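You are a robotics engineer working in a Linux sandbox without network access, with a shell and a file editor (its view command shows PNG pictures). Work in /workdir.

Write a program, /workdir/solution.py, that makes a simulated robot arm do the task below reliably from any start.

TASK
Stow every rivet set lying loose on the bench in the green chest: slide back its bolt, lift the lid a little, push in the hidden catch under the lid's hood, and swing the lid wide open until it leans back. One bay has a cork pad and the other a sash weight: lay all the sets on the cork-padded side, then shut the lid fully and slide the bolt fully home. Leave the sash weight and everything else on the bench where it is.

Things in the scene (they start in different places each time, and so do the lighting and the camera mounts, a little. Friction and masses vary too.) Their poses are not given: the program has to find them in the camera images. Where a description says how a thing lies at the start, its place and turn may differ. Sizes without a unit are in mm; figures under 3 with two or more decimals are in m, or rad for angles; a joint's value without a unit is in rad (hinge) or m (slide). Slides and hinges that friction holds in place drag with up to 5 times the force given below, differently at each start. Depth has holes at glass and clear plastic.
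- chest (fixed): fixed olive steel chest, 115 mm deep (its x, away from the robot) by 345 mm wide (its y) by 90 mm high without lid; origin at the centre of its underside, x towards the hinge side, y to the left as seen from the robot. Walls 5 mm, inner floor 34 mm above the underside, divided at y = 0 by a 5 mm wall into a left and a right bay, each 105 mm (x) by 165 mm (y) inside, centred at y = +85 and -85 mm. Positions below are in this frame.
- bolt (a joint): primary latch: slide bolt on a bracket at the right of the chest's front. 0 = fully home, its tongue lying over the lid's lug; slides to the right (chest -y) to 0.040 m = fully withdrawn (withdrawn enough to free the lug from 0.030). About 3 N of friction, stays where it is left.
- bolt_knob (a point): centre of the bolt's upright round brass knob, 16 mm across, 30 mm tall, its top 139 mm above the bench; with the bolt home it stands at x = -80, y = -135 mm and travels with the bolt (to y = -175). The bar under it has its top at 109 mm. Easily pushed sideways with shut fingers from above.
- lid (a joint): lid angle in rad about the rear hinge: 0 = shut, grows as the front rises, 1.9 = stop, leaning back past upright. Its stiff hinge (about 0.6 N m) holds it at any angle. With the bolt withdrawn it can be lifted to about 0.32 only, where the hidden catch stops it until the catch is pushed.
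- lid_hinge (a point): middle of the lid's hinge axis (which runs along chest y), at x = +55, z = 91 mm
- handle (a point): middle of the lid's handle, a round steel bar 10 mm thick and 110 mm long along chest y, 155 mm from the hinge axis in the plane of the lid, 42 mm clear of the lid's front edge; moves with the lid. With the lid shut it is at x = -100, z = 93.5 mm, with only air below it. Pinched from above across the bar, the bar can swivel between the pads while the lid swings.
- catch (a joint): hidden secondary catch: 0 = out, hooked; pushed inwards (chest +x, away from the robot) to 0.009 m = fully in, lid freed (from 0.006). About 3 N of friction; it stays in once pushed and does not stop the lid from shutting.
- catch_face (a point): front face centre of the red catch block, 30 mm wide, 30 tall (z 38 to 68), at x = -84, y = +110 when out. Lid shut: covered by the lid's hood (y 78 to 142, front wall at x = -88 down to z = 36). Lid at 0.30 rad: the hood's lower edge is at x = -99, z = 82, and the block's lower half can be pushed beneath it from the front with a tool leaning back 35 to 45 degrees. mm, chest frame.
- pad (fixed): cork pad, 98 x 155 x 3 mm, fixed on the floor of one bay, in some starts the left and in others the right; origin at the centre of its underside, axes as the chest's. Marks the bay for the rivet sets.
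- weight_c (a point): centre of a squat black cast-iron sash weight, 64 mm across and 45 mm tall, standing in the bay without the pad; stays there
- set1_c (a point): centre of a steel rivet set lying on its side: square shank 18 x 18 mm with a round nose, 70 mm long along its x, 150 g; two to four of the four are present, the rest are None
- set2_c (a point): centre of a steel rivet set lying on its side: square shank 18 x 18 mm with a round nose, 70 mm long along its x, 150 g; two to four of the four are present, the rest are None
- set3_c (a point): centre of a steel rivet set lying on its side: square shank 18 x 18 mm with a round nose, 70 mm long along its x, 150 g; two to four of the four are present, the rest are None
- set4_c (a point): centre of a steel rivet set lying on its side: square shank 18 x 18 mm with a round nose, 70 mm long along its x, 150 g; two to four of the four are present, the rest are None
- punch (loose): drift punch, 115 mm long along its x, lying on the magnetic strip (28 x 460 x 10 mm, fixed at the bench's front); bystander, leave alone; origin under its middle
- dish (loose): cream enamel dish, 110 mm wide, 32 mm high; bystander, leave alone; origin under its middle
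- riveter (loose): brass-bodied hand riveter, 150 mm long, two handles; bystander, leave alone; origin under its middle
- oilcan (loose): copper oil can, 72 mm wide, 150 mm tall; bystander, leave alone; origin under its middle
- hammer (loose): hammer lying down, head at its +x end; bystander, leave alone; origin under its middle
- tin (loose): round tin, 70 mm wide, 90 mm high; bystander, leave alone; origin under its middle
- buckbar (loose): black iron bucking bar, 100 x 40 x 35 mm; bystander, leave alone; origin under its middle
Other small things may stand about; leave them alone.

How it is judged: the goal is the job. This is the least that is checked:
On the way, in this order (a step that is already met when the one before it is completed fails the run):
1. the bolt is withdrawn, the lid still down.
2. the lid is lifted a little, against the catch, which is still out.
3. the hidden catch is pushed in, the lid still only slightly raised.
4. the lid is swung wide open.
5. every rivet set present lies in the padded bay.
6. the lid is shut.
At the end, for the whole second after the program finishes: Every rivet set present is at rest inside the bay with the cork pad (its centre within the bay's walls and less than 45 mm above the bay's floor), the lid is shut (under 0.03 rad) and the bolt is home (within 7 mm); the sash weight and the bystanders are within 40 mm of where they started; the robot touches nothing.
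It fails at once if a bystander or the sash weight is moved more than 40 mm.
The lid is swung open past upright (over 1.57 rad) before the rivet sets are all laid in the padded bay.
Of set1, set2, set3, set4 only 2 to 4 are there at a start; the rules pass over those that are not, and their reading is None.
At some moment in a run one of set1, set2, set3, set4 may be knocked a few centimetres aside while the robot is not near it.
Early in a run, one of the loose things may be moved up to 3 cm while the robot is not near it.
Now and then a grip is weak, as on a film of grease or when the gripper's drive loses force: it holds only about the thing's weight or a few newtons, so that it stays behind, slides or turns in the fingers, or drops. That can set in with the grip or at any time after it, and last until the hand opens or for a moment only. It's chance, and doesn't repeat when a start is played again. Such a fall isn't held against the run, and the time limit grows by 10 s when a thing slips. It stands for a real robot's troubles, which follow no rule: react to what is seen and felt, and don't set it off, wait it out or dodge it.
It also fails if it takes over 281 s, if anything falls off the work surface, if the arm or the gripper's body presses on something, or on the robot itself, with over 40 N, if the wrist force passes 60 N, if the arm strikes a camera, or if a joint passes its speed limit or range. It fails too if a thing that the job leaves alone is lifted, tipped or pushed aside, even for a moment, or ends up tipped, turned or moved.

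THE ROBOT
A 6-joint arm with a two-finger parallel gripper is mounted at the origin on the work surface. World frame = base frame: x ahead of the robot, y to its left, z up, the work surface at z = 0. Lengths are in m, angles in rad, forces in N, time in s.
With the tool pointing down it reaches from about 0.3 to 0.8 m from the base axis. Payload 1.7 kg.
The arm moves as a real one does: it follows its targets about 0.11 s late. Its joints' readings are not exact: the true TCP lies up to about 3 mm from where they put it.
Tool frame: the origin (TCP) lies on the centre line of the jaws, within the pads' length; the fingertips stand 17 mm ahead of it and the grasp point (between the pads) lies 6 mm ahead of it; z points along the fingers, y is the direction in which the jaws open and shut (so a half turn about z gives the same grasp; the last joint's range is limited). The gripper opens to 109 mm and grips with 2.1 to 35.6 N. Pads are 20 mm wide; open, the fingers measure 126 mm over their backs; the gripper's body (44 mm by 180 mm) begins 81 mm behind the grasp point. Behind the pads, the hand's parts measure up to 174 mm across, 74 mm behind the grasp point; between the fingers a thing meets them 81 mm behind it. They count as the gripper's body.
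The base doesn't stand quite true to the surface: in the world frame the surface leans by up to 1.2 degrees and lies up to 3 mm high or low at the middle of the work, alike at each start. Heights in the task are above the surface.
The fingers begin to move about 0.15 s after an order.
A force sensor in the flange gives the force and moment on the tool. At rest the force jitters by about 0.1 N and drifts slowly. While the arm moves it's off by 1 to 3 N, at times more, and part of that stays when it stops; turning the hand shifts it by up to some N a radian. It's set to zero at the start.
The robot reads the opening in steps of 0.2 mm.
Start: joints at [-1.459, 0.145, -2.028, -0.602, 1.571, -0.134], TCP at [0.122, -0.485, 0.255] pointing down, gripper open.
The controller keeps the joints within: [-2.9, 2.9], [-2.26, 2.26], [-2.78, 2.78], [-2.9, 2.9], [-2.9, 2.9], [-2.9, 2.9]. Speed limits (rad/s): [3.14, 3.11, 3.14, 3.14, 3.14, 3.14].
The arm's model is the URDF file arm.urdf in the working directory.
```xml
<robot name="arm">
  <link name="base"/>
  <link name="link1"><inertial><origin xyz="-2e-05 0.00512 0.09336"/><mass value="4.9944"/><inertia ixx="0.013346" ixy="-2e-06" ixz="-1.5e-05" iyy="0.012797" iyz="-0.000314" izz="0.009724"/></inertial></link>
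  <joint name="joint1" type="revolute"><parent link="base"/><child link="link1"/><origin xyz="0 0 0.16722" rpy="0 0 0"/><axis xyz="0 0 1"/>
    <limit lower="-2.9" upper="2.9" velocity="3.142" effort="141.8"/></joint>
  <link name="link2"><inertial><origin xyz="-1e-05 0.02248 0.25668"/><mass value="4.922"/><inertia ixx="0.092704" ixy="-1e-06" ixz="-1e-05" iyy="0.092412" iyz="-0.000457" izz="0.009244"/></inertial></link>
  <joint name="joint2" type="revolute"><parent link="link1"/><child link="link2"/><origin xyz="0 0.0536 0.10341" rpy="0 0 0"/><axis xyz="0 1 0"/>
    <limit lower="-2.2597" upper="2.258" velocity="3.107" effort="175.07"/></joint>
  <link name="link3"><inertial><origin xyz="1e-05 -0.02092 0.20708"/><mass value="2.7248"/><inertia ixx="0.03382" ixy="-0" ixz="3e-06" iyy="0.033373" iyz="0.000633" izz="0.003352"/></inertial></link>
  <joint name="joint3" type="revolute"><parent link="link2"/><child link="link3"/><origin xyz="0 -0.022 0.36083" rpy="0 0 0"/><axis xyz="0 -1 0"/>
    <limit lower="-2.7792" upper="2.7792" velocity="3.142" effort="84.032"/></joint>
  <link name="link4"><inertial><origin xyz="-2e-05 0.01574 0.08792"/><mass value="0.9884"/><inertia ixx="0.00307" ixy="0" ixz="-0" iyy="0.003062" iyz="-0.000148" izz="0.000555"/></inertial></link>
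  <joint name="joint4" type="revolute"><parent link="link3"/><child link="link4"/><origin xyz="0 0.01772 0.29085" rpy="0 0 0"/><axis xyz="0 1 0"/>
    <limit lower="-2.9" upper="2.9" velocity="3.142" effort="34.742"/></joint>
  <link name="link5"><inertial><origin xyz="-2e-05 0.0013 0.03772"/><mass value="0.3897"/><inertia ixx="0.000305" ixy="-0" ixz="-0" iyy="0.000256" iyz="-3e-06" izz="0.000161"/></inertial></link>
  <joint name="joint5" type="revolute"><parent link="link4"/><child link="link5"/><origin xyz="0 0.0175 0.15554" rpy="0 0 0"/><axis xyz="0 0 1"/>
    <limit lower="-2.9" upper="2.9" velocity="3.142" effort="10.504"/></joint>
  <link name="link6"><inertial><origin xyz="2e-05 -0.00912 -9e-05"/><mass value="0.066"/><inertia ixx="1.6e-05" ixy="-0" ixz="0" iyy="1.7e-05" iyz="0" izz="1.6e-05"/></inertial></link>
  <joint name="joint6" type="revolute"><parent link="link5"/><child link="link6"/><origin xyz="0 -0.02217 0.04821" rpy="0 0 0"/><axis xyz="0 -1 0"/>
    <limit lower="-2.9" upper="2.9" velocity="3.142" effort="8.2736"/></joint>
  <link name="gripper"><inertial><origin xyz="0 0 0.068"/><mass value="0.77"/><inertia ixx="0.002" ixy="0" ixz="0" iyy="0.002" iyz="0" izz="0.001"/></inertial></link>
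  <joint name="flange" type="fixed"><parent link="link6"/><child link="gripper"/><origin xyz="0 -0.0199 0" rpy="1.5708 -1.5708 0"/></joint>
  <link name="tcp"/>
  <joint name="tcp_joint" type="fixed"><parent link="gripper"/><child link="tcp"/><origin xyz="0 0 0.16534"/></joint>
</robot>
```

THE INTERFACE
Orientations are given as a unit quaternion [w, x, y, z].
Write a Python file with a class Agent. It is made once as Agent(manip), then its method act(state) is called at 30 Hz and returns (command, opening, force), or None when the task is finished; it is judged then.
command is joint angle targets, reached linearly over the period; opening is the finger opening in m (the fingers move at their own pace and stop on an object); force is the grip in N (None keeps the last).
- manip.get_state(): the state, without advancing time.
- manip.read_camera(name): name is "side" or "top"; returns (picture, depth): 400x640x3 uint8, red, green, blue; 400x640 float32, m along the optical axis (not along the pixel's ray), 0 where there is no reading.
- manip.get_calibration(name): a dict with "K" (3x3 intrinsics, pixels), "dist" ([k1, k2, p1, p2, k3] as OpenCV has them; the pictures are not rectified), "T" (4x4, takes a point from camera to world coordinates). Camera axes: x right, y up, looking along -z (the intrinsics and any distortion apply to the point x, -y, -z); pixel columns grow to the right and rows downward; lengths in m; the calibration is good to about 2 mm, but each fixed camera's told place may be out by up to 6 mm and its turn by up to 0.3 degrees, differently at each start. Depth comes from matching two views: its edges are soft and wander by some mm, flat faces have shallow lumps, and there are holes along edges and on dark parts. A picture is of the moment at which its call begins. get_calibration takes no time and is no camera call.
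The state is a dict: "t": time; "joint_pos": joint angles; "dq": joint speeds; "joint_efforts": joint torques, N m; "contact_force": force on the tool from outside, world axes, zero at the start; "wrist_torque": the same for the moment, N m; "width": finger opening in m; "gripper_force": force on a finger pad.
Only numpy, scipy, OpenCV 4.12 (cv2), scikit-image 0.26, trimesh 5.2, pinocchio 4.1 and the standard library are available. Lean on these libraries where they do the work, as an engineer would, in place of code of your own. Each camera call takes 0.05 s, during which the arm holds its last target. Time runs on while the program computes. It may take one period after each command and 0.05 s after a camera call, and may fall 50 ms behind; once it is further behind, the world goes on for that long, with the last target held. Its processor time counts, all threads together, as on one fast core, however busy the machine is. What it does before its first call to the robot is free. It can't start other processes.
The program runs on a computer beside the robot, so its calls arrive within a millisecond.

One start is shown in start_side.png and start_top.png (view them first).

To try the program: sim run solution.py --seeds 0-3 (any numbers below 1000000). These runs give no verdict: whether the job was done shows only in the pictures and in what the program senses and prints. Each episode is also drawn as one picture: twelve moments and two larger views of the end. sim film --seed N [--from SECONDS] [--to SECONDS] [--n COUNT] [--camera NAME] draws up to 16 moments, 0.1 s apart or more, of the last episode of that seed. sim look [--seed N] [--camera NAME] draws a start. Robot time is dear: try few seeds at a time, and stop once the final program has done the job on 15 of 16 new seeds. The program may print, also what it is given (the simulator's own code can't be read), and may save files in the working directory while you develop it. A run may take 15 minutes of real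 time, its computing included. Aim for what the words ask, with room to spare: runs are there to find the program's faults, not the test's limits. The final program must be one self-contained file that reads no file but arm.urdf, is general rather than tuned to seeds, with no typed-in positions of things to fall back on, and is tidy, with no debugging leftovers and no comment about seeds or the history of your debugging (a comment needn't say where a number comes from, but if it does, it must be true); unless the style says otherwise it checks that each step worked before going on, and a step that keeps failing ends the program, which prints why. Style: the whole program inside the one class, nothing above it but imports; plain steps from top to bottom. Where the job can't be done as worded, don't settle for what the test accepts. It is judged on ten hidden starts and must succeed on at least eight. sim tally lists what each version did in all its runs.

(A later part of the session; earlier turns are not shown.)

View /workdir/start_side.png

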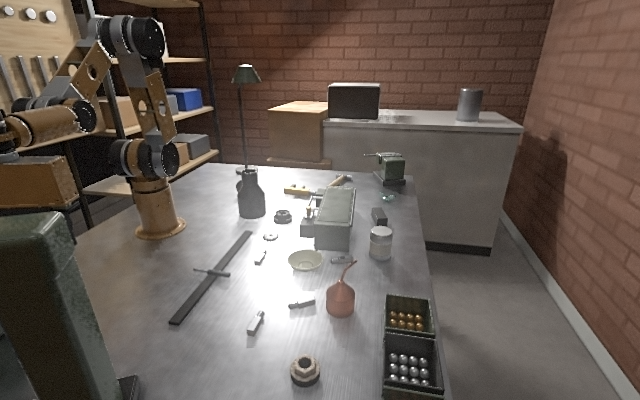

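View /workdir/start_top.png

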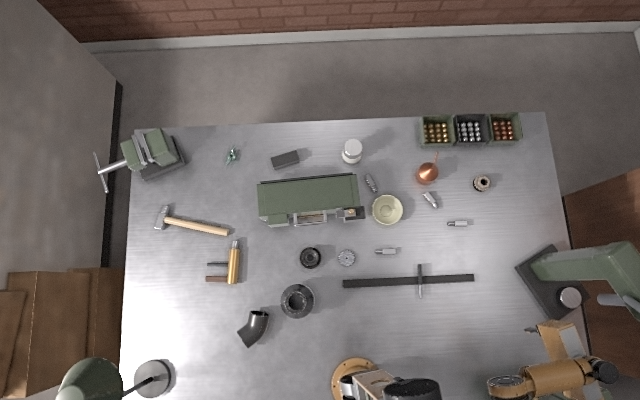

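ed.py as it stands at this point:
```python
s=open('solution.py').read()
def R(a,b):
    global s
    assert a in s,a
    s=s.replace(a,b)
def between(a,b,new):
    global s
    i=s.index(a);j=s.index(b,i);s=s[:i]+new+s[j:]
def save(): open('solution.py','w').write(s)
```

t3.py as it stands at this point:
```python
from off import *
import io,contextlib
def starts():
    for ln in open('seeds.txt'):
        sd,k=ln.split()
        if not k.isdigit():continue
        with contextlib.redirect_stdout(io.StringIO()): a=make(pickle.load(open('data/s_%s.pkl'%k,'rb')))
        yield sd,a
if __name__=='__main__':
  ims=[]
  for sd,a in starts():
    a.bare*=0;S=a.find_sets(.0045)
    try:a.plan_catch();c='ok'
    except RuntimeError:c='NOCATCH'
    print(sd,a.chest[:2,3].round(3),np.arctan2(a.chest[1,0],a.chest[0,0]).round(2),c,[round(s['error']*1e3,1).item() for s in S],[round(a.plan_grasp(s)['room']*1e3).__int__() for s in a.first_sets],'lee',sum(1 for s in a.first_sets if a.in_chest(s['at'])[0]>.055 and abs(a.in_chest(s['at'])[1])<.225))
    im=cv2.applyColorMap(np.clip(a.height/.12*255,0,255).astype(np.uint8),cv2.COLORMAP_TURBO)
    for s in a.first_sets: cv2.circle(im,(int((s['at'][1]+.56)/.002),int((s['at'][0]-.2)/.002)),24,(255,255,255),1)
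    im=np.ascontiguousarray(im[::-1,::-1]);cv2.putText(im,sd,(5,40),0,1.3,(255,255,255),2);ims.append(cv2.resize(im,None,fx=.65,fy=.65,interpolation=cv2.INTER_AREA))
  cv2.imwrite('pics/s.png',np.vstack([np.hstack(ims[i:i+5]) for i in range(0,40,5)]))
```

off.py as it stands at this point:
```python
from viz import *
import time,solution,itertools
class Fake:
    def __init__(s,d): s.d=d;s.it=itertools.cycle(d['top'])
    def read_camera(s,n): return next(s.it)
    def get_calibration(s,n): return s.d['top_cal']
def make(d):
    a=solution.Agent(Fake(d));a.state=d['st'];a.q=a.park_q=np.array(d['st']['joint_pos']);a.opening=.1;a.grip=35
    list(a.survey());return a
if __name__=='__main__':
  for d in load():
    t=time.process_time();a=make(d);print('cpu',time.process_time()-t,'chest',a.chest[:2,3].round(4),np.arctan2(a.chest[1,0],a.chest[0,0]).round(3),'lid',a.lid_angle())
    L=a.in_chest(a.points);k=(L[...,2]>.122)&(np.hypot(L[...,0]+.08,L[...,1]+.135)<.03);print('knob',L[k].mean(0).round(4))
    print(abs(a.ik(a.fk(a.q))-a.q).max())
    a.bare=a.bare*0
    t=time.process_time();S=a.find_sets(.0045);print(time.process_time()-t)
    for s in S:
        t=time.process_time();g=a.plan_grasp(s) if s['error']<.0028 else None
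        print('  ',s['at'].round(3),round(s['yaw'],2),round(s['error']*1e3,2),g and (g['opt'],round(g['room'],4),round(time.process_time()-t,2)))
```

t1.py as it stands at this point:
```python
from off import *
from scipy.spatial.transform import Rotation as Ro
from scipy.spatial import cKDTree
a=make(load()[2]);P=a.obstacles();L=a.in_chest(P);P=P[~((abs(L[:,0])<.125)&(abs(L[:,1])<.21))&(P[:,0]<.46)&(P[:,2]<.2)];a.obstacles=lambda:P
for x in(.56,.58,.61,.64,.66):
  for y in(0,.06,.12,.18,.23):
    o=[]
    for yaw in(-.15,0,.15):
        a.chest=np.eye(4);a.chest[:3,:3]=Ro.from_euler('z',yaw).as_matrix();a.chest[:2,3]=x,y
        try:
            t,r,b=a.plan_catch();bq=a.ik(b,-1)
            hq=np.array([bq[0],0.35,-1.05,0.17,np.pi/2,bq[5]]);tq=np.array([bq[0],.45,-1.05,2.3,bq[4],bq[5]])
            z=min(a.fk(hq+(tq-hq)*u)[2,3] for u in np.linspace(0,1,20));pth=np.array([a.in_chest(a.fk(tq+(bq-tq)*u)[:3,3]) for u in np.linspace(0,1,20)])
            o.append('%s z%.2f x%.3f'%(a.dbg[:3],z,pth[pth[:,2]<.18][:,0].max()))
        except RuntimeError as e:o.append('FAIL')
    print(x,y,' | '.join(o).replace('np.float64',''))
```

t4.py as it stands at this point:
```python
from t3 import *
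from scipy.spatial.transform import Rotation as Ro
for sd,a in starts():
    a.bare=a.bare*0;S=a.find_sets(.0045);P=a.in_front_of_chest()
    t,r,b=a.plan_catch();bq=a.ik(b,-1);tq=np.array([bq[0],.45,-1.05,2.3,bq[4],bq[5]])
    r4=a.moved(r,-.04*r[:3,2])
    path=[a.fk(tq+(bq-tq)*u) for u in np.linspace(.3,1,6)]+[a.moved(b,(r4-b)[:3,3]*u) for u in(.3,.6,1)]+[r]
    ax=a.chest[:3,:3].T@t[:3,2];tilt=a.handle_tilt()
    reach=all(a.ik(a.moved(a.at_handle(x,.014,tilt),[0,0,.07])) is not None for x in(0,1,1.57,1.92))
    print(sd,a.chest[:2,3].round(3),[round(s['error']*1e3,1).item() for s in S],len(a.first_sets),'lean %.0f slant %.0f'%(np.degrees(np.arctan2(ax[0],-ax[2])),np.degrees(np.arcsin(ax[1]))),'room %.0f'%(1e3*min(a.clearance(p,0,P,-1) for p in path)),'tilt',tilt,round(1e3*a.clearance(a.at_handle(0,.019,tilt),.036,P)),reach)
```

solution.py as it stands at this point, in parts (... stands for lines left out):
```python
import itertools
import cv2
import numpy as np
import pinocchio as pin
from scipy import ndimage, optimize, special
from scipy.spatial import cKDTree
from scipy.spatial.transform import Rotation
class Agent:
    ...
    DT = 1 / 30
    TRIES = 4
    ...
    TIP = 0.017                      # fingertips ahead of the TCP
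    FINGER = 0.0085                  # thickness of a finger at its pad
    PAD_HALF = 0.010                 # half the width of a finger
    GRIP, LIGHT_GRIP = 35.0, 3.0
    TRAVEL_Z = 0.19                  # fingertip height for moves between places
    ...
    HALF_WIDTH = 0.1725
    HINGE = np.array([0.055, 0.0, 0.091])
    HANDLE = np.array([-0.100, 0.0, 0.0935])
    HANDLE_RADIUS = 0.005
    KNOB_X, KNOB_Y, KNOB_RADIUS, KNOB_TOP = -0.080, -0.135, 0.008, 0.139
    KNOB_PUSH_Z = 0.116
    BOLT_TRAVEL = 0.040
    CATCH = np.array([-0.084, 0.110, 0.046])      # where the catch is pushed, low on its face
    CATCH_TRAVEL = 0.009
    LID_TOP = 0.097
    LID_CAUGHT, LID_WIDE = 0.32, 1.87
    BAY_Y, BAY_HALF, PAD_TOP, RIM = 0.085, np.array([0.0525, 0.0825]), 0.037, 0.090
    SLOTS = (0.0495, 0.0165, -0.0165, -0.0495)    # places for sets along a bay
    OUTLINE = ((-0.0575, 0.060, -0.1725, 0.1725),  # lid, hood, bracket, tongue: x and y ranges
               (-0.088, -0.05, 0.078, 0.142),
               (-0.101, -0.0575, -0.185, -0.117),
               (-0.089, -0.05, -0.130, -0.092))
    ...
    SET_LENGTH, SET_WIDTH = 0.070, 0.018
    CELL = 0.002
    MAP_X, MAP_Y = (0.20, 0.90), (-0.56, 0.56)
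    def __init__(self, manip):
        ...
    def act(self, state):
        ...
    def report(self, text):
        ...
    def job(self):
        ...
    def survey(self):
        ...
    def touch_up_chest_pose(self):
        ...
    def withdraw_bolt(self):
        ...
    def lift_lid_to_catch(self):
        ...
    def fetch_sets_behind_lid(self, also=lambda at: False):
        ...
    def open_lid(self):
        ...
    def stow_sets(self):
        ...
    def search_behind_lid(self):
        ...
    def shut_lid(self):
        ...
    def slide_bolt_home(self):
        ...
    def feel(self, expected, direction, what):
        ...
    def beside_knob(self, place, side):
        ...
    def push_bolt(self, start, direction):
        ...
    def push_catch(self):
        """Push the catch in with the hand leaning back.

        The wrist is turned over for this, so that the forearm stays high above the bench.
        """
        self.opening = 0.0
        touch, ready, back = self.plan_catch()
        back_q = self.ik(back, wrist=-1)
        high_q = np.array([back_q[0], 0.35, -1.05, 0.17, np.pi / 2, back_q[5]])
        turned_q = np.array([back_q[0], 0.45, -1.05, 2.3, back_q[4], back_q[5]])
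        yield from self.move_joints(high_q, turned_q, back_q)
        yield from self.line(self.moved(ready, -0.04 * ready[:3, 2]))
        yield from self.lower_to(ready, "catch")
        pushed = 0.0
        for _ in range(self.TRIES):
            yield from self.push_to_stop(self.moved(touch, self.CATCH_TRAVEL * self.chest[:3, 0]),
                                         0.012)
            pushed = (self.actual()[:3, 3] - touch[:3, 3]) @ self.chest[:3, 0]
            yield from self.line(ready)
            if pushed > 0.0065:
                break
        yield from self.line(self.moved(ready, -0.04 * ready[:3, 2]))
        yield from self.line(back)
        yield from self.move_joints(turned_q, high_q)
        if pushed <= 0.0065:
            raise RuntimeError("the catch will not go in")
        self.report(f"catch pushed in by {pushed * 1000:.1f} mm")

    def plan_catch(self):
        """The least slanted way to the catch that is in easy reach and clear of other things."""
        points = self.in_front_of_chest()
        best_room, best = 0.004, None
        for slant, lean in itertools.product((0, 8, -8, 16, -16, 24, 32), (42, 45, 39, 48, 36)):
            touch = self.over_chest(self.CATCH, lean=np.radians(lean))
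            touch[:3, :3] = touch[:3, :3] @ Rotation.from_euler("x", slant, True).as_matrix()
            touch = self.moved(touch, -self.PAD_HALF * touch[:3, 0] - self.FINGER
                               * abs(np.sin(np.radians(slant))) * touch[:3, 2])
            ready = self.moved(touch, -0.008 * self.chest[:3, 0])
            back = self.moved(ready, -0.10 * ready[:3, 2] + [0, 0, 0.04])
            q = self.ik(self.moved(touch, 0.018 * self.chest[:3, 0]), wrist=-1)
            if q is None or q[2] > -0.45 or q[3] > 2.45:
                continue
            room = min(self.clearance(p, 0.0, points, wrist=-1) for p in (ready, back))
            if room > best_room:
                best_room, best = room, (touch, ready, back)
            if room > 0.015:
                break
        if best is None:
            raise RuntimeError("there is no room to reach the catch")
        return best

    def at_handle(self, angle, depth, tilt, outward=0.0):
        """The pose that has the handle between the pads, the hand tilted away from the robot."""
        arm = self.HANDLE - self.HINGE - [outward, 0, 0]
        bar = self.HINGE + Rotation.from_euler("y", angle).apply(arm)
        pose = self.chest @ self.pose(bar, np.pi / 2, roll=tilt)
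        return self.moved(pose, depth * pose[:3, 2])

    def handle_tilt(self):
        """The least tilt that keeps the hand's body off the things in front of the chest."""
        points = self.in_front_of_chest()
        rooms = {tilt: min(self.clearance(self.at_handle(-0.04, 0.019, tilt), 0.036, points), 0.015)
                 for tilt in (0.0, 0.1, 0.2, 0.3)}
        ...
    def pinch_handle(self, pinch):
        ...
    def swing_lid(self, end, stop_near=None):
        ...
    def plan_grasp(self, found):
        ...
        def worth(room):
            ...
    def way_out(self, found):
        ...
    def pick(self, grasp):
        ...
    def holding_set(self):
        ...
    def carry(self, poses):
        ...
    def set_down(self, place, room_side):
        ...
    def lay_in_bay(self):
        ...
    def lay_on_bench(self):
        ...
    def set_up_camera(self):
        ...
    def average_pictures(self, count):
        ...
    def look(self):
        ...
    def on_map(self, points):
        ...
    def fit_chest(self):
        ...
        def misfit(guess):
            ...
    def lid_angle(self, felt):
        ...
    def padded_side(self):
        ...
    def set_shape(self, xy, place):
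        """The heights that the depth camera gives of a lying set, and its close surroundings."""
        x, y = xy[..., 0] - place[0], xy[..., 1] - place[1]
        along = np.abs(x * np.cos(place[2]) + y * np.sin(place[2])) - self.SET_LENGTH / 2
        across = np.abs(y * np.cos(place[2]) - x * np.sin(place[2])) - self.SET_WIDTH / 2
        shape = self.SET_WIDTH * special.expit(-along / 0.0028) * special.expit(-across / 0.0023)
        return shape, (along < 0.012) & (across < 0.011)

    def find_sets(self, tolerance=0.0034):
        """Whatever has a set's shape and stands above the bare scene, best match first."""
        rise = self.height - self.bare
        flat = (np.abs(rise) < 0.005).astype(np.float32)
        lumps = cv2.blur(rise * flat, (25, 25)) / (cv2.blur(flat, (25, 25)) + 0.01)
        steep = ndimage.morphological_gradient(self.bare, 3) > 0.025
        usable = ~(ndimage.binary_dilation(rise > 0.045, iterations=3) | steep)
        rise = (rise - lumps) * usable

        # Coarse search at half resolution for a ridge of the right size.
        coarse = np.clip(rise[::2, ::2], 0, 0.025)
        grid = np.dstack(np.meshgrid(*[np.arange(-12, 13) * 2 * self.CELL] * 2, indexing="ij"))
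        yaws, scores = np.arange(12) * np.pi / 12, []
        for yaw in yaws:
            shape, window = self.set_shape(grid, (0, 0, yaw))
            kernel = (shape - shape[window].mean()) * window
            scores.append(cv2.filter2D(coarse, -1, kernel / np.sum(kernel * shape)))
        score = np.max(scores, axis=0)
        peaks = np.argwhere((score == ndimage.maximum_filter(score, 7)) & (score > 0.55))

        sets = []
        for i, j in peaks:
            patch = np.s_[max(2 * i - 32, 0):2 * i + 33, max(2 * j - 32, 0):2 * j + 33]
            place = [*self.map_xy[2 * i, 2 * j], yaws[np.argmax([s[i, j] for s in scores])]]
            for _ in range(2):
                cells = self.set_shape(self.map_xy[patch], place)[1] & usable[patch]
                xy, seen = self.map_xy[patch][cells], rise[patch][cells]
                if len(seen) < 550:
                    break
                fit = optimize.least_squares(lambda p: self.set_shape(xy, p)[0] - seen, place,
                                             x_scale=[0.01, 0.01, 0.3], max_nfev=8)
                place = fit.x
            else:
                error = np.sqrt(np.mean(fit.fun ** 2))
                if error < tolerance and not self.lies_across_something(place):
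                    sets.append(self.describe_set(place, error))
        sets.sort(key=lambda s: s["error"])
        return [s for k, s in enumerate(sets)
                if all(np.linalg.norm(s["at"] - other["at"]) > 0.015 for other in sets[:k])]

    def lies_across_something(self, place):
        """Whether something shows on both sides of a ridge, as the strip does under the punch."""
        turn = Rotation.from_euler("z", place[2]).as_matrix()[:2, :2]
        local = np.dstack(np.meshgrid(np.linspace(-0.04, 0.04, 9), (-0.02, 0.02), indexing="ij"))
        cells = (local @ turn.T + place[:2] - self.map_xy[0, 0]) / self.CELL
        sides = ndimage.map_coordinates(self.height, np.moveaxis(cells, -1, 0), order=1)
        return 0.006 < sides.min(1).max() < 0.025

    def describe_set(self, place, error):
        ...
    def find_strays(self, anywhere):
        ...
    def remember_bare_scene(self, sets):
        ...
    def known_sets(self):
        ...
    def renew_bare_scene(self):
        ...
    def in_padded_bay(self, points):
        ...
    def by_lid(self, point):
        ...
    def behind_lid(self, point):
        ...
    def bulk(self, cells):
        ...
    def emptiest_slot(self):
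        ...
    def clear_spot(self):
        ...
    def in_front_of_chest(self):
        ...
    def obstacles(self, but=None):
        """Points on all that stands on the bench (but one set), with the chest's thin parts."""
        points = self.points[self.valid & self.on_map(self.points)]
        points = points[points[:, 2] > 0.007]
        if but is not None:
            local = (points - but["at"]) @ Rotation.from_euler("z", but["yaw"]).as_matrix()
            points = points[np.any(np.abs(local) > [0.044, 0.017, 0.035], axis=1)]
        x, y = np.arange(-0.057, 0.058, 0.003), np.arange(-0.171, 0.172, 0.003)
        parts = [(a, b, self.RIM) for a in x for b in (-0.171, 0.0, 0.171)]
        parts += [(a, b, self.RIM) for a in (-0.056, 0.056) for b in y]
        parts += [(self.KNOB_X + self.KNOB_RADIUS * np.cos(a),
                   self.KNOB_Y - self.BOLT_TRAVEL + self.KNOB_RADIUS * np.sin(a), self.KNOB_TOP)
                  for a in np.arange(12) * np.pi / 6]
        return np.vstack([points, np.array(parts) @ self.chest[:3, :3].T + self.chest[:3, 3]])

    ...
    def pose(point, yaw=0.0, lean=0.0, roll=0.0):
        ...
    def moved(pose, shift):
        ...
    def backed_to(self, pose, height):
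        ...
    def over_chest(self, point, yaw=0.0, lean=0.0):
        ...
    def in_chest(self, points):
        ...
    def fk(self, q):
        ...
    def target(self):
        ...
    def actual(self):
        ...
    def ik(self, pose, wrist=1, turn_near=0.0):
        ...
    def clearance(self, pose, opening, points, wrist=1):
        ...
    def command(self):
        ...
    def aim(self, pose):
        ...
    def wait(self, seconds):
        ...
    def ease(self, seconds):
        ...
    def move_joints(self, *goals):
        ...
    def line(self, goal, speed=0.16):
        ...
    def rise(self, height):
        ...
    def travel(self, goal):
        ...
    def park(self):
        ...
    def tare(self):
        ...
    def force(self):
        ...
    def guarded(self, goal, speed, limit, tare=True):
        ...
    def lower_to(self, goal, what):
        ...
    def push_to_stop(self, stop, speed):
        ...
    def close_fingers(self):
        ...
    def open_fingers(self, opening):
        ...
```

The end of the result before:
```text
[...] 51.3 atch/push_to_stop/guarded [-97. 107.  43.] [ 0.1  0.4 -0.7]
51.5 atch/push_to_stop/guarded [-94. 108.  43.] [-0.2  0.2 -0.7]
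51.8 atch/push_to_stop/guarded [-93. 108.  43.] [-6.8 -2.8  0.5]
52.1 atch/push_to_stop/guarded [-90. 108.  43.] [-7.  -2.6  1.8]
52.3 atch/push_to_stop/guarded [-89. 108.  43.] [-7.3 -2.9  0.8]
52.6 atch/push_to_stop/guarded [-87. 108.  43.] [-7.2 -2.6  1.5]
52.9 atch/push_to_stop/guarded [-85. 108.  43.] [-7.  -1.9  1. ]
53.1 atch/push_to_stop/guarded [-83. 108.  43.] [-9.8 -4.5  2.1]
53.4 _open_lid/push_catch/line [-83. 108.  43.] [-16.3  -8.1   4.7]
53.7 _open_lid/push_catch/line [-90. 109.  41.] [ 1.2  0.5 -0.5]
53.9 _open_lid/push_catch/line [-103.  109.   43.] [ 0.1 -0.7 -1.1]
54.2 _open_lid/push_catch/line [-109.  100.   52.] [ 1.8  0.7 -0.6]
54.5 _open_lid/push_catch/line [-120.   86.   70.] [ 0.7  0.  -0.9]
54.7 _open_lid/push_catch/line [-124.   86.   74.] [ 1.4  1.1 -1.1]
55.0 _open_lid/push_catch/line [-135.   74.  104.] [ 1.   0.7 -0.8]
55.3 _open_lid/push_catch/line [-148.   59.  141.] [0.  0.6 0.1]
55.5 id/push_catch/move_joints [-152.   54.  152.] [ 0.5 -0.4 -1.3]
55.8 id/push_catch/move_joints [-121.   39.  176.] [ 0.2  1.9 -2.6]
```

```bash
cd /workdir; python3 - <<'E'
from ed import *
R('''        points = self.points[self.valid & self.on_map(self.points)]
        points = points[points[:, 2] > 0.007]
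''','''        # Depth blurs thin, tall things into the bench, so they are raised along their rays.
        z = self.points[..., 2]
        raised = 0.6 * ndimage.white_tophat(z, 5) * (z > 0.05)
        points = self.points + self.rays * (raised / self.rays[..., 2])[..., None]
        points = points[self.valid & self.on_map(points) & (z > 0.007)]
''')
R("if error < tolerance and not self.lies_across_something(place):","if error < 0.0026 or (error < 0.0034 and not self.lies_across_something(place)):")
R("def find_sets(self, tolerance=0.0034):","def find_sets(self):")
R("np.linspace(-0.04, 0.04, 9), (-0.02","np.linspace(-0.03, 0.03, 7), (-0.02")
R("        for slant, lean in itertools.product((0, 8, -8, 16, -16, 24, 32), (42, 45, 39, 48, 36)):","        slants = (0, 8, -8, 16, -16, 24, -24, 32, -32, 40, -40)\n        for slant, lean in itertools.product(slants, (42, 45, 39, 48, 36)):")
R("best_room, best = 0.004, None","best_room, best = 0.0, None")
save()
E
sed -i 's/find_sets(.0045)/find_sets()/' t4.py t3.py off.py; python3 t4.py | awk '$2<"[0.57"'; python3 t4.py | awk '{print}' | grep -c True; python3 t3.py | cut -d' ' -f1,5- | tr '\n' ';'
cat > t1.py <<'E'
from off import *
from scipy.spatial.transform import Rotation as Ro
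a=make(load()[2]);P=a.obstacles();L=a.in_chest(P);P=P[~((abs(L[:,0])<.125)&(abs(L[:,1])<.21))&(P[:,0]<.345)&(P[:,2]<.22)];a.obstacles=lambda:P;print(P[:,2].max())
for x in(.51,.525,.54,.67):
  for y in(-.02,.02,.06,.09,.12,.15,.18,.22):
    o=[]
    for yaw in(-.12,0,.12):
        a.chest=np.eye(4);a.chest[:3,:3]=Ro.from_euler('z',yaw).as_matrix();a.chest[:2,3]=x,y
        try:
            t,r,b=a.plan_catch();ax=a.chest[:3,:3].T@t[:3,2]
            o.append('l%.0f s%.0f r%.0f t%.1f'%(np.degrees(np.arctan2(ax[0],-ax[2])),np.degrees(np.arcsin(ax[1])),1e3*min(a.clearance(p,0,P,-1) for p in(r,b)),a.handle_tilt()))
        except RuntimeError as e:o.append('FAIL')
    print(x,y,' | '.join(o))
E
python3 t1.py
```

```text
8 [0.518 0.041] [1.5, 1.6] 2 lean 36 slant 40 room 17 tilt 0.0 30 True
10 [0.524 0.163] [1.2, 1.6, 2.1, 2.3] 4 lean 42 slant -8 room 7 tilt 0.0 24 True
11 [0.523 0.157] [1.7, 2.1] 2 lean 42 slant -8 room 15 tilt 0.0 27 True
13 [0.563 0.177] [1.1, 1.2, 1.3, 1.9] 4 lean 48 slant -8 room 20 tilt 0.0 30 True
14 [0.563 0.099] [1.4, 1.6, 1.7, 1.8] 4 lean 42 slant 40 room 17 tilt 0.0 30 True
21 [ 0.665 -0.004] [1.1, 1.5, 1.8, 2.1] 4 lean 42 slant -0 room 30 tilt 0.0 30 True
22 [0.516 0.186] [1.3, 2.8] 2 lean 45 slant -8 room 22 tilt 0.1 24 True
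26 [ 0.653 -0.024] [1.6, 1.8, 2.1] 3 lean 42 slant 0 room 30 tilt 0.0 30 True
27 [0.541 0.127] [1.8, 2.0, 2.0] 3 lean 42 slant -16 room 1 tilt 0.0 30 True
34 [0.554 0.111] [1.5, 1.7] 2 lean 36 slant 40 room 6 tilt 0.0 30 True
35 [0.562 0.047] [1.4, 2.0] 2 lean 39 slant 24 room 17 tilt 0.0 30 True
40 [0.531 0.154] [1.4, 1.5, 1.6, 1.9] 4 lean 42 slant -8 room 19 tilt 0.0 30 True
40
8 ok [1.5, 1.6] [16, 30] lee 1;9 ok [1.7, 1.7, 1.7] [30, 14, 16] lee 0;10 ok [1.2, 1.6, 2.1, 2.3] [18, 30, 30, 30] lee 0;11 ok [1.7, 2.1] [30, 30] lee 0;12 ok [1.5, 1.8, 2.0] [22, 23, 21] lee 0;13 ok [1.1, 1.2, 1.3, 1.9] [30, 30, 30, 19] lee 0;14 ok [1.4, 1.6, 1.7, 1.8] [24, 24, 30, 30] lee 0;15 ok [1.3, 1.4, 1.4, 1.5] [30, 20, 29, 30] lee 0;16 -0.04 ok [1.3, 1.7, 1.7, 1.7] [30, 21, 30, 30] lee 0;17 ok [1.4, 1.6, 2.1, 2.2] [30, 30, 18, 30] lee 0;18 ok [1.6, 1.6, 1.9, 1.9] [20, 13, 30, 30] lee 0;19 ok [1.6, 1.7] [30, 20] lee 0;20 ok [1.6, 1.8, 2.0] [30, 9, 30] lee 0;21 -0.1 ok [1.1, 1.5, 1.8, 2.1] [30, 15, 15, 30] lee 0;22 ok [1.3, 2.8] [26, 29] lee 0;23 ok [1.5, 1.6, 1.8, 2.2] [30, 21, 20, 23] lee 0;24 ok [1.6, 1.9] [30, 28] lee 0;25 ok [1.4, 1.7, 2.1, 2.2] [30, 30, 30, 30] lee 0;26 0.05 ok [1.6, 1.8, 2.1] [20, 18, 30] lee 0;27 ok [1.8, 2.0, 2.0] [30, 30, 30] lee 0;28 ok [1.7, 1.7, 1.9, 2.1] [30, 18, 19, 30] lee 0;29 ok [1.1, 1.5, 1.8, 2.6] [30, 30, 30, 30] lee 0;30 ok [1.5, 1.6, 2.1] [30, 30, 30] lee 0;31 ok [1.6, 2.1] [30, 30] lee 0;32 ok [1.5, 1.5, 1.6, 2.4] [30, 30, 24, 6] lee 0;33 ok [1.3, 1.5, 1.5, 1.7] [30, 30, 20, 21] lee 0;34 ok [1.5, 1.7] [30, 25] lee 0;35 ok [1.4, 2.0] [30, 30] lee 0;36 ok [1.5, 1.6, 1.6, 1.9] [30, 30, 30, 29] lee 0;37 ok [1.5, 1.6, 2.1] [30, 30, 30] lee 0;38 ok [1.4, 1.4, 1.6, 2.4] [30, 30, 30, 30] lee 0;39 ok [1.6, 2.0] [30, 30] lee 0;40 ok [1.4, 1.5, 1.6, 1.9] [30, 30, 30, 30] lee 0;41 ok [1.4, 2.3] [30, 30] lee 0;42 ok [1.4, 1.6, 1.6, 1.6] [30, 30, 30, 15] lee 0;43 ok [1.7, 1.9] [30, 30] lee 0;44 ok [1.2, 1.7, 2.4] [30, 30, 30] lee 0;45 ok [1.2, 2.3] [30, 30]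 lee 0;46 ok [1.3, 1.4, 1.4, 1.4] [30, 30, 30, 30] lee 0;47 ok [1.7, 1.9] [30, 30] lee 0;  0.0 s  found the chest and 3 rivet sets
0.21845793850327988
0.51 -0.02 l39 s24 r18 t0.0 | l42 s24 r17 t0.0 | l42 s16 r17 t0.0
0.51 0.02 l36 s40 r17 t0.0 | l42 s40 r17 t0.0 | l42 s32 r19 t0.0
0.51 0.06 FAIL | FAIL | l36 s40 r6 t0.0
0.51 0.09 FAIL | FAIL | FAIL
0.51 0.12 FAIL | FAIL | FAIL
0.51 0.15 l39 s-8 r3 t0.1 | FAIL | FAIL
0.51 0.18 l45 s-8 r19 t0.2 | l45 s-16 r9 t0.2 | l36 s-16 r1 t0.2
0.51 0.22 l42 s-0 r30 t0.0 | l42 s0 r17 t0.1 | l36 s-8 r17 t0.1
0.525 -0.02 l42 s24 r22 t0.0 | l39 s16 r20 t0.0 | l36 s8 r15 t0.0
0.525 0.02 l42 s40 r19 t0.0 | l36 s32 r20 t0.0 | l42 s32 r21 t0.0
0.525 0.06 l36 s40 r3 t0.0 | l36 s40 r8 t0.0 | l36 s40 r12 t0.0
0.525 0.09 FAIL | FAIL | FAIL
0.525 0.12 l45 s-16 r0 t0.0 | FAIL | FAIL
0.525 0.15 l42 s-8 r6 t0.0 | FAIL | FAIL
0.525 0.18 l48 s-8 r24 t0.0 | l48 s-16 r14 t0.0 | l39 s-16 r4 t0.0
0.525 0.22 l45 s0 r30 t0.0 | l42 s0 r20 t0.0 | l39 s-8 r18 t0.0
0.54 -0.02 l36 s16 r15 t0.0 | l42 s16 r24 t0.0 | l42 s8 r17 t0.0
0.54 0.02 l39 s32 r19 t0.0 | l36 s24 r16 t0.0 | l39 s24 r19 t0.0
0.54 0.06 l36 s40 r15 t0.0 | l39 s40 r16 t0.0 | l39 s40 r18 t0.0
0.54 0.09 FAIL | l36 s40 r6 t0.0 | l36 s40 r10 t0.0
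0.54 0.12 l48 s-16 r2 t0.0 | FAIL | l36 s40 r0 t0.0
0.54 0.15 l42 s-8 r12 t0.0 | l42 s-16 r5 t0.0 | FAIL
0.54 0.18 l39 s-0 r17 t0.0 | l39 s-8 r13 t0.0 | l48 s-24 r11 t0.0
0.54 0.22 l48 s0 r30 t0.0 | l42 s0 r23 t0.0 | l42 s-8 r18 t0.0
0.67 -0.02 l42 s-0 r30 t0.0 | l42 s0 r30 t0.0 | l42 s0 r30 t0.0
0.67 0.02 l45 s0 r30 t0.0 | l42 s0 r30 t0.0 | l42 s0 r30 t0.0
0.67 0.06 l48 s0 r30 t0.0 | l42 s0 r30 t0.0 | l42 s0 r30 t0.0
0.67 0.09 l45 s8 r30 t0.0 | l45 s0 r30 t0.0 | l42 s0 r30 t0.0
0.67 0.12 l48 s8 r30 t0.0 | l48 s0 r30 t0.0 | l42 s0 r30 t0.0
0.67 0.15 l48 s16 r30 t0.0 | l45 s8 r30 t0.0 | l45 s-0 r30 t0.0
0.67 0.18 l45 s24 r30 t0.0 | l45 s16 r30 t0.0 | l48 s-0 r26 t0.0
0.67 0.22 l48 s32 r27 t0.0 | l48 s24 r30 t0.0 | l48 s8 r30 t0.0
```

```bash
cd /workdir; python3 - <<'E'
from ed import *
R('''        # Depth blurs thin, tall things into the bench, so they are raised along their rays.
''','''        # Depth blurs thin, tall things into the bench, so they are raised along their rays:
        # up to the height of the oil can's spout, and beyond that by a few millimetres.
''')
R("raised = 0.6 * ndimage.white_tophat(z, 5) * (z > 0.05)","raised = np.minimum(0.6 * ndimage.white_tophat(z, 5), np.maximum(0.155 - z, 0.006)) * (z > 0.05)")
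R("0.110, 0.046])","0.110, 0.044])")
between("    def plan_catch","    def at_handle",'''    def plan_catch(self):
        """Choose a lean and a sideways slant for the catch, in easy reach and clear of other things.

        Returns the pose that just touches the catch and the poses that lead up to it.
        """
        points = self.in_front_of_chest()
        options = [(0.00012 * abs(slant) + 0.00004 * (lean - 42) ** 2, lean, slant) for lean, slant
                   in itertools.product(range(30, 49, 3), range(-40, 49, 8))]
        best = (-np.inf, -np.inf, None, None)
        for cost, lean, slant in sorted(options):
            if best[0] >= 0.018 - cost:
                break
            touch = self.over_chest(self.CATCH, lean=np.radians(lean))
            touch[:3, :3] = touch[:3, :3] @ Rotation.from_euler("x", slant, degrees=True).as_matrix()
            corner = self.FINGER * abs(np.sin(np.radians(slant)))
            touch = self.moved(touch, -self.PAD_HALF * touch[:3, 0] - corner * touch[:3, 2])
            q = self.ik(self.moved(touch, 0.018 * self.chest[:3, 0]), wrist=-1)
            if q is None or q[2] > -0.45 or q[3] > 2.45:
                continue
            ready = self.moved(touch, -0.006 * self.chest[:3, 0])
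            out = self.backed_to(ready, 0.070)
            path = [self.moved(out, -0.02 * self.chest[:3, 0] + [0, 0, 0.08]), out, ready]
            room = min(self.clearance(pose, 0.0, points, wrist=-1) for pose in path)
            if min(room, 0.018) - cost > best[0]:
                best = (min(room, 0.018) - cost, room, touch, path)
        if best[1] < 0.0:
            raise RuntimeError("there is no room to reach the catch")
        return best[2:]

''')
R("touch, ready, back = self.plan_catch()","touch, (back, out, ready) = self.plan_catch()")
R("self.line(self.moved(ready, -0.04 * ready[:3, 2]))","self.line(out)")
save()
E
sed -i 's/t,r,b=a.plan_catch()/t,(b,r4,r)=a.plan_catch()/; s/in(r,b)/in(r,r4,b)/' t1.py t4.py; sed -i '/^    r4=/d' t4.py; time python3 t1.py;  python3 t4.py | awk '$2<"[0.58" || $2>"[0.645"'
```

```text
  0.0 s  found the chest and 3 rivet sets
0.21843512795783404
0.51 -0.02 l39 s24 r19 t0.0 | l39 s24 r21 t0.0 | l39 s16 r20 t0.0
0.51 0.02 l42 s48 r18 t0.0 | l39 s40 r20 t0.0 | l42 s32 r18 t0.0
0.51 0.06 l30 s48 r18 t0.0 | l30 s48 r17 t0.0 | l42 s48 r18 t0.0
0.51 0.09 l30 s-0 r5 t0.0 | l30 s48 r5 t0.0 | l33 s48 r3 t0.0
0.51 0.12 l30 s-0 r2 t0.1 | FAIL | FAIL
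0.51 0.15 l39 s-8 r2 t0.1 | FAIL | FAIL
0.51 0.18 l45 s-8 r19 t0.2 | l45 s-16 r9 t0.2 | l45 s-24 r1 t0.2
0.51 0.22 l42 s-0 r30 t0.0 | l39 s0 r19 t0.1 | l42 s-16 r25 t0.1
0.525 -0.02 l42 s24 r23 t0.0 | l39 s16 r20 t0.0 | l42 s16 r20 t0.0
0.525 0.02 l42 s40 r20 t0.0 | l42 s40 r22 t0.0 | l42 s32 r21 t0.0
0.525 0.06 l30 s-0 r20 t0.0 | l36 s48 r20 t0.0 | l42 s48 r20 t0.0
0.525 0.09 l30 s-0 r18 t0.0 | l30 s48 r19 t0.0 | l30 s48 r17 t0.0
0.525 0.12 l30 s-0 r15 t0.0 | l30 s0 r11 t0.0 | l30 s48 r10 t0.0
0.525 0.15 l30 s8 r12 t0.0 | l30 s0 r11 t0.0 | l30 s0 r6 t0.0
0.525 0.18 l48 s-8 r24 t0.0 | l48 s-16 r14 t0.0 | l45 s-24 r8 t0.0
0.525 0.22 l45 s0 r30 t0.0 | l42 s0 r20 t0.0 | l39 s-8 r19 t0.0
0.54 -0.02 l36 s-0 r22 t0.0 | l42 s16 r25 t0.0 | l39 s8 r22 t0.0
0.54 0.02 l36 s8 r18 t0.0 | l42 s32 r22 t0.0 | l39 s24 r19 t0.0
0.54 0.06 l33 s-0 r20 t0.0 | l30 s0 r18 t0.0 | l39 s40 r19 t0.0
0.54 0.09 l33 s-0 r21 t0.0 | l30 s0 r22 t0.0 | l36 s48 r22 t0.0
0.54 0.12 l33 s-0 r18 t0.0 | l30 s0 r24 t0.0 | l30 s0 r15 t0.0
0.54 0.15 l42 s-8 r14 t0.0 | l30 s0 r24 t0.0 | l30 s0 r19 t0.0
0.54 0.18 l39 s-0 r19 t0.0 | l39 s-8 r16 t0.0 | l30 s0 r22 t0.0
0.54 0.22 l42 s8 r25 t0.0 | l42 s0 r24 t0.0 | l42 s-8 r20 t0.0
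0.67 -0.02 l42 s-0 r30 t0.0 | l42 s0 r30 t0.0 | l42 s0 r30 t0.0
0.67 0.02 l45 s0 r30 t0.0 | l42 s0 r30 t0.0 | l42 s0 r30 t0.0
0.67 0.06 l42 s8 r30 t0.0 | l42 s0 r30 t0.0 | l42 s0 r30 t0.0
0.67 0.09 l45 s8 r30 t0.0 | l45 s0 r30 t0.0 | l42 s0 r30 t0.0
0.67 0.12 l45 s16 r30 t0.0 | l45 s8 r30 t0.0 | l42 s0 r30 t0.0
0.67 0.15 l45 s24 r30 t0.0 | l45 s8 r30 t0.0 | l45 s-0 r30 t0.0
0.67 0.18 l45 s24 r30 t0.0 | l45 s16 r30 t0.0 | l45 s8 r30 t0.0
0.67 0.22 l45 s40 r30 t0.0 | l45 s32 r30 t0.0 | l48 s8 r30 t0.0
8 [0.518 0.041] [1.5, 1.6] 2 lean 36 slant 40 room 17 tilt 0.0 30 True
10 [0.524 0.163] [1.2, 1.6, 2.1, 2.3] 4 lean 30 slant 8 room 15 tilt 0.0 25 True
11 [0.523 0.157] [1.7, 2.1] 2 lean 42 slant -8 room 15 tilt 0.0 28 True
13 [0.563 0.177] [1.1, 1.2, 1.3, 1.9] 4 lean 39 slant 0 room 18 tilt 0.0 30 True
14 [0.563 0.099] [1.4, 1.6, 1.7, 1.8] 4 lean 33 slant -8 room 20 tilt 0.0 30 True
16 [0.65  0.047] [1.3, 1.7, 1.7, 1.7] 4 lean 42 slant 0 room 30 tilt 0.0 30 True
19 [0.652 0.149] [1.6, 1.7] 2 lean 42 slant 16 room 30 tilt 0.0 30 True
20 [0.649 0.067] [1.6, 1.8, 2.0] 3 lean 42 slant 0 room 30 tilt 0.0 30 True
21 [ 0.665 -0.004] [1.1, 1.5, 1.8, 2.1] 4 lean 42 slant -0 room 30 tilt 0.0 30 True
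22 [0.516 0.186] [1.3, 2.8] 2 lean 45 slant -8 room 23 tilt 0.1 24 True
25 [0.573 0.036] [1.4, 1.7, 2.1, 2.2] 4 lean 39 slant -0 room 23 tilt 0.0 30 True
26 [ 0.653 -0.024] [1.6, 1.8, 2.1] 3 lean 42 slant 0 room 30 tilt 0.0 30 True
27 [0.541 0.127] [1.8, 2.0, 2.0] 3 lean 33 slant 0 room 16 tilt 0.0 30 True
31 [0.571 0.085] [1.6, 2.1] 2 lean 36 slant 0 room 18 tilt 0.0 30 True
34 [0.554 0.111] [1.5, 1.7] 2 lean 33 slant -0 room 20 tilt 0.0 30 True
35 [0.562 0.047] [1.4, 2.0] 2 lean 33 slant 0 room 20 tilt 0.0 30 True
37 [0.647 0.144] [1.5, 1.6, 2.1] 3 lean 42 slant -0 room 30 tilt 0.0 30 True
40 [0.531 0.154] [1.4, 1.5, 1.6, 1.9] 4 lean 42 slant -8 room 19 tilt 0.0 30 True
45 [0.649 0.102] [1.2, 2.3] 2 lean 42 slant 0 room 30 tilt 0.0 30 True

real	0m7.431s
user	0m7.974s
sys	0m0.339s
```

```bash
cd /workdir; sed -i 's/\* self.chest\[:3, 0\] + \[0, 0, 0.08\]/* self.chest[:3, 0] + [0, 0, 0.10]/' solution.py; python3 - <<'E'
from off import *
for d in load()[:3]:
    a=make(d);P=a.obstacles();print(P[np.hypot(P[:,0]-.27,P[:,1]-.2)<.08,2].max(),P[P[:,2].argmax()],P[(abs(P[:,0]-.72)<.09)&(abs(P[:,1]+.36)<.09),2].max())
E
sed -i "s/'open_lid' in nm/nm.startswith('open_lid')/; s/abs(p\[1\])<(.175,.14,.2)\[k\]/abs(p[1])<(.21,.24,.19)[k]/" fault.txt; cat solution.py wrap.txt fault.txt > devf.py; time sim run devf.py --seeds 6,8,10,22
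```

```text
  0.0 s  found the chest and 2 rivet sets
0.18336307472058366 [ 0.21272503 -0.46324087  0.42971111] 0.155
  0.0 s  found the chest and 3 rivet sets
0.18154789183042097 [ 0.2042295  -0.46210375  0.43101563] 0.155
  0.0 s  found the chest and 3 rivet sets
0.18277198974643416 [ 0.2019721  -0.4753611   0.43033073] 0.08070337950933211
seed 6: ran (214.39 s, 1.88 s of it while the program computed)
  peaks (forces smoothed over 0.04 s; joint_speed as a share of its limit): {'wrist_N': 26.52, 'joint_speed': 0.69}
  printed:
    LOG logs/315366
      0.3 s  found the chest and 3 rivet sets
      5.5 s  lid felt +1.5 mm from where it was seen
     12.2 s  handle felt +2.0 mm from where it was seen
     19.9 s  chest's end felt -0.6 mm from where it was seen
     28.5 s  bolt withdrawn by 39.8 mm
     40.2 s  the lid stands at 0.345 rad
     57.2 s  catch pushed in by 10.4 mm
     65.6 s    FAULT o [-0.053 -0.     0.187] 0.80
     65.9 s  the handle slipped
     68.7 s  the lid stands at 0.906 rad
     82.2 s  the lid stands at 1.885 rad
     82.2 s  the bay holds the bulk of 0.0 sets, 2 seen to fetch
     82.2 s    grasp at [ 0.506 -0.261  0.004] tilt 0.00 open 0.040 room 0.0300 regrip False out [-0. -0.  0.]
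     88.9 s  the set was missed, or not held firmly
     91.9 s  the bay holds the bulk of 0.0 sets, 2 seen to fetch
     91.9 s    grasp at [ 0.509 -0.261  0.004] tilt 0.00 open 0.040 room 0.0300 regrip False out [-0. -0.  0.]
    101.0 s    FAULT d [-0.077 -0.2    0.19 ] 0.71
    102.4 s  the set dropped on the way
    104.0 s  the bay holds the bulk of 0.0 sets, 2 seen to fetch
    104.0 s    grasp at [0.363 0.061 0.004] tilt 0.20 open 0.040 room 0.0155 regrip False out [-0.  0.  0.]
    121.9 s  the bay holds the bulk of 0.9 sets, 1 seen to fetch
    121.9 s    grasp at [ 0.65  -0.277  0.005] tilt 0.40 open 0.030 room 0.0107 regrip False out [-0. -0.  0.]
    139.7 s  the bay holds the bulk of 1.9 sets, 1 seen to fetch
    139.7 s    grasp at [ 0.512 -0.132  0.006] tilt 0.20 open 0.040 room 0.0166 regrip True out [-0.021 -0.034  0.   ]
    157.0 s  the bay holds the bulk of 1.9 sets, 1 seen to fetch
    157.0 s    grasp at [ 0.467 -0.194  0.004] tilt 0.00 open 0.040 room 0.0300 regrip False out [-0. -0.  0.]
    175.2 s  the bay holds the bulk of 2.8 sets, 0 seen to fetch
    184.1 s    FAULT c [0.006 0.    0.225] 1.25
    184.4 s  the handle slipped
    187.3 s  the lid stands at 1.153 rad
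    202.3 s  the lid stands at 0.009 rad
    211.1 s  bolt home within 0.6 mm
    213.0 s  done
seed 8: ran (209.95 s, 1.5 s of it while the program computed)
  peaks (forces smoothed over 0.04 s; joint_speed as a share of its limit): {'wrist_N': 29.7, 'joint_speed': 0.69}
  printed:
    /workdir/devf.py:1061: RuntimeWarning: invalid value encountered in arccos
      p=g['pose'];s.report('  grasp at %s tilt %.2f open %.3f room %.4f regrip %s out %s'%(p[:3,3].round(3),np.arccos(-p[2,2]),g['opening'],g['room'],g['regrip'],g['way out'].round(3)))
    LOG logs/319383
      0.3 s  found the chest and 2 rivet sets
      5.7 s  lid felt +4.2 mm from where it was seen
     12.2 s  handle felt +1.4 mm from where it was seen
     20.3 s  chest's end felt +3.2 mm from where it was seen
     28.9 s  bolt withdrawn by 39.9 mm
     40.6 s  the lid stands at 0.332 rad
     40.6 s  a set is fetched from behind the lid
     40.6 s    grasp at [ 0.677 -0.1    0.006] tilt 0.20 open 0.040 room 0.0265 regrip False out [0. 0. 0.]
     77.8 s  catch pushed in by 10.8 mm
     86.2 s    FAULT o [-0.052  0.     0.187] 0.80
     86.5 s  the handle slipped
     89.4 s  the lid stands at 0.896 rad
    102.7 s  the lid stands at 1.875 rad
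    102.7 s  the bay holds the bulk of 0.0 sets, 2 seen to fetch
    102.7 s    grasp at [ 0.521 -0.377  0.004] tilt nan open 0.040 room 0.0300 regrip False out [ 0. -0.  0.]
    112.1 s    FAULT d [-0.016 -0.205  0.19 ] 1.02
    113.5 s  the set dropped on the way
    115.2 s  the bay holds the bulk of 0.0 sets, 2 seen to fetch
    115.2 s    grasp at [ 0.467 -0.31   0.004] tilt 0.00 open 0.040 room 0.0300 regrip False out [ 0. -0.  0.]
    134.0 s  the bay holds the bulk of 1.1 sets, 1 seen to fetch
    134.0 s    grasp at [ 0.487 -0.045  0.041] tilt 0.00 open 0.088 room -0.0006 regrip True out [0. 0. 0.]
    151.7 s  the bay holds the bulk of 1.1 sets, 1 seen to fetch
    151.7 s    grasp at [ 0.497 -0.256  0.003] tilt 0.00 open 0.040 room 0.0300 regrip False out [ 0. -0.  0.]
    170.1 s  the bay holds the bulk of 2.1 sets, 0 seen to fetch
    179.3 s    FAULT c [0.005 0.    0.225] 1.25
    179.5 s  the handle slipped
    182.4 s  the lid stands at 1.172 rad
    198.2 s  the lid stands at 0.007 rad
    206.8 s  bolt home within 0.7 mm
    208.7 s  done
seed 10: ran (190.94 s, 1.29 s of it while the program computed)
  peaks (forces smoothed over 0.04 s; joint_speed as a share of its limit): {'wrist_N': 27.59, 'joint_speed': 0.69}
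  printed:
    LOG logs/315875
      0.3 s  found the chest and 4 rivet sets
      5.2 s  lid felt -2.5 mm from where it was seen
     11.9 s  handle felt +3.8 mm from where it was seen
     19.4 s  chest's end felt -3.1 mm from where it was seen
     27.9 s  bolt withdrawn by 40.1 mm
     39.5 s  the lid stands at 0.335 rad
     56.4 s  catch pushed in by 8.7 mm
     66.4 s    FAULT o [0.052 0.001 0.234] 1.55
     66.7 s  the handle slipped
     69.5 s  the lid stands at 1.638 rad
     80.9 s  the lid stands at 1.870 rad
     80.9 s  the bay holds the bulk of 0.0 sets, 4 seen to fetch
     80.9 s    grasp at [ 0.49  -0.161  0.004] tilt 0.00 open 0.040 room 0.0300 regrip False out [-0. -0.  0.]
     90.1 s    FAULT d [-0.003 -0.186  0.19 ] 1.10
     90.8 s  the set dropped on the way
     92.4 s  the bay holds the bulk of 0.9 sets, 3 seen to fetch
     92.4 s    grasp at [ 0.557 -0.351  0.004] tilt 0.00 open 0.040 room 0.0300 regrip False out [-0. -0.  0.]
    112.2 s  the bay holds the bulk of 1.7 sets, 2 seen to fetch
    112.2 s    grasp at [ 0.584 -0.431  0.004] tilt 0.00 open 0.040 room 0.0300 regrip False out [-0. -0.  0.]
    131.9 s  the bay holds the bulk of 2.7 sets, 1 seen to fetch
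    131.9 s    grasp at [ 0.592 -0.115  0.004] tilt 0.00 open 0.040 room 0.0300 regrip False out [-0. -0.  0.]
    150.7 s  the bay holds the bulk of 3.6 sets, 0 seen to fetch
    160.6 s    FAULT c [-0.031 -0.001  0.207] 0.99
    160.8 s  the handle slipped
    163.8 s  the lid stands at 0.916 rad
    178.9 s  the lid stands at 0.006 rad
    187.6 s  bolt home within 0.3 mm
    189.6 s  done
seed 22: ran (152.83 s, 0.88 s of it while the program computed)
  peaks (forces smoothed over 0.04 s; joint_speed as a share of its limit): {'wrist_N': 29.18, 'joint_speed': 0.69}
  printed:
    LOG logs/314650
      0.4 s  found the chest and 2 rivet sets
      6.0 s  lid felt +5.3 mm from where it was seen
     12.8 s  handle felt +3.8 mm from where it was seen
     20.7 s  chest's end felt +0.7 mm from where it was seen
     29.2 s  bolt withdrawn by 40.1 mm
     40.7 s  the lid stands at 0.329 rad
     57.5 s  catch pushed in by 10.6 mm
     67.1 s    FAULT o [0.014 0.    0.227] 1.31
     67.4 s  the handle slipped
     70.3 s  the lid stands at 1.409 rad
     83.1 s  the lid stands at 1.833 rad
     83.1 s  the bay holds the bulk of 0.0 sets, 2 seen to fetch
     83.1 s    grasp at [ 0.5   -0.192  0.004] tilt 0.00 open 0.040 room 0.0179 regrip False out [-0. -0.  0.]
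     92.7 s    FAULT d [-0.012 -0.23   0.19 ] 1.04
     93.6 s  the set dropped on the way
     95.2 s  the bay holds the bulk of 1.0 sets, 1 seen to fetch
     95.2 s    grasp at [ 0.508 -0.255  0.004] tilt 0.00 open 0.040 room 0.0300 regrip False out [-0. -0.  0.]
    114.2 s  the bay holds the bulk of 1.9 sets, 0 seen to fetch
    124.4 s    FAULT c [-0.076 -0.     0.164] 0.59
    124.6 s  the handle slipped
    127.6 s  the lid stands at 0.492 rad
    140.9 s  the lid stands at 0.007 rad
    149.5 s  bolt home within 0.3 mm
    151.5 s  done
seed 6 drawn, picture: /workdir/pics/film_68_6.png
seed 8 drawn, picture: /workdir/pics/film_68_8.png
seed 10 drawn, picture: /workdir/pics/film_68_10.png
seed 22 drawn, picture: /workdir/pics/film_68_22.png
4 run

real	5m45.762s
user	0m0.047s
sys	0m0.004s
```

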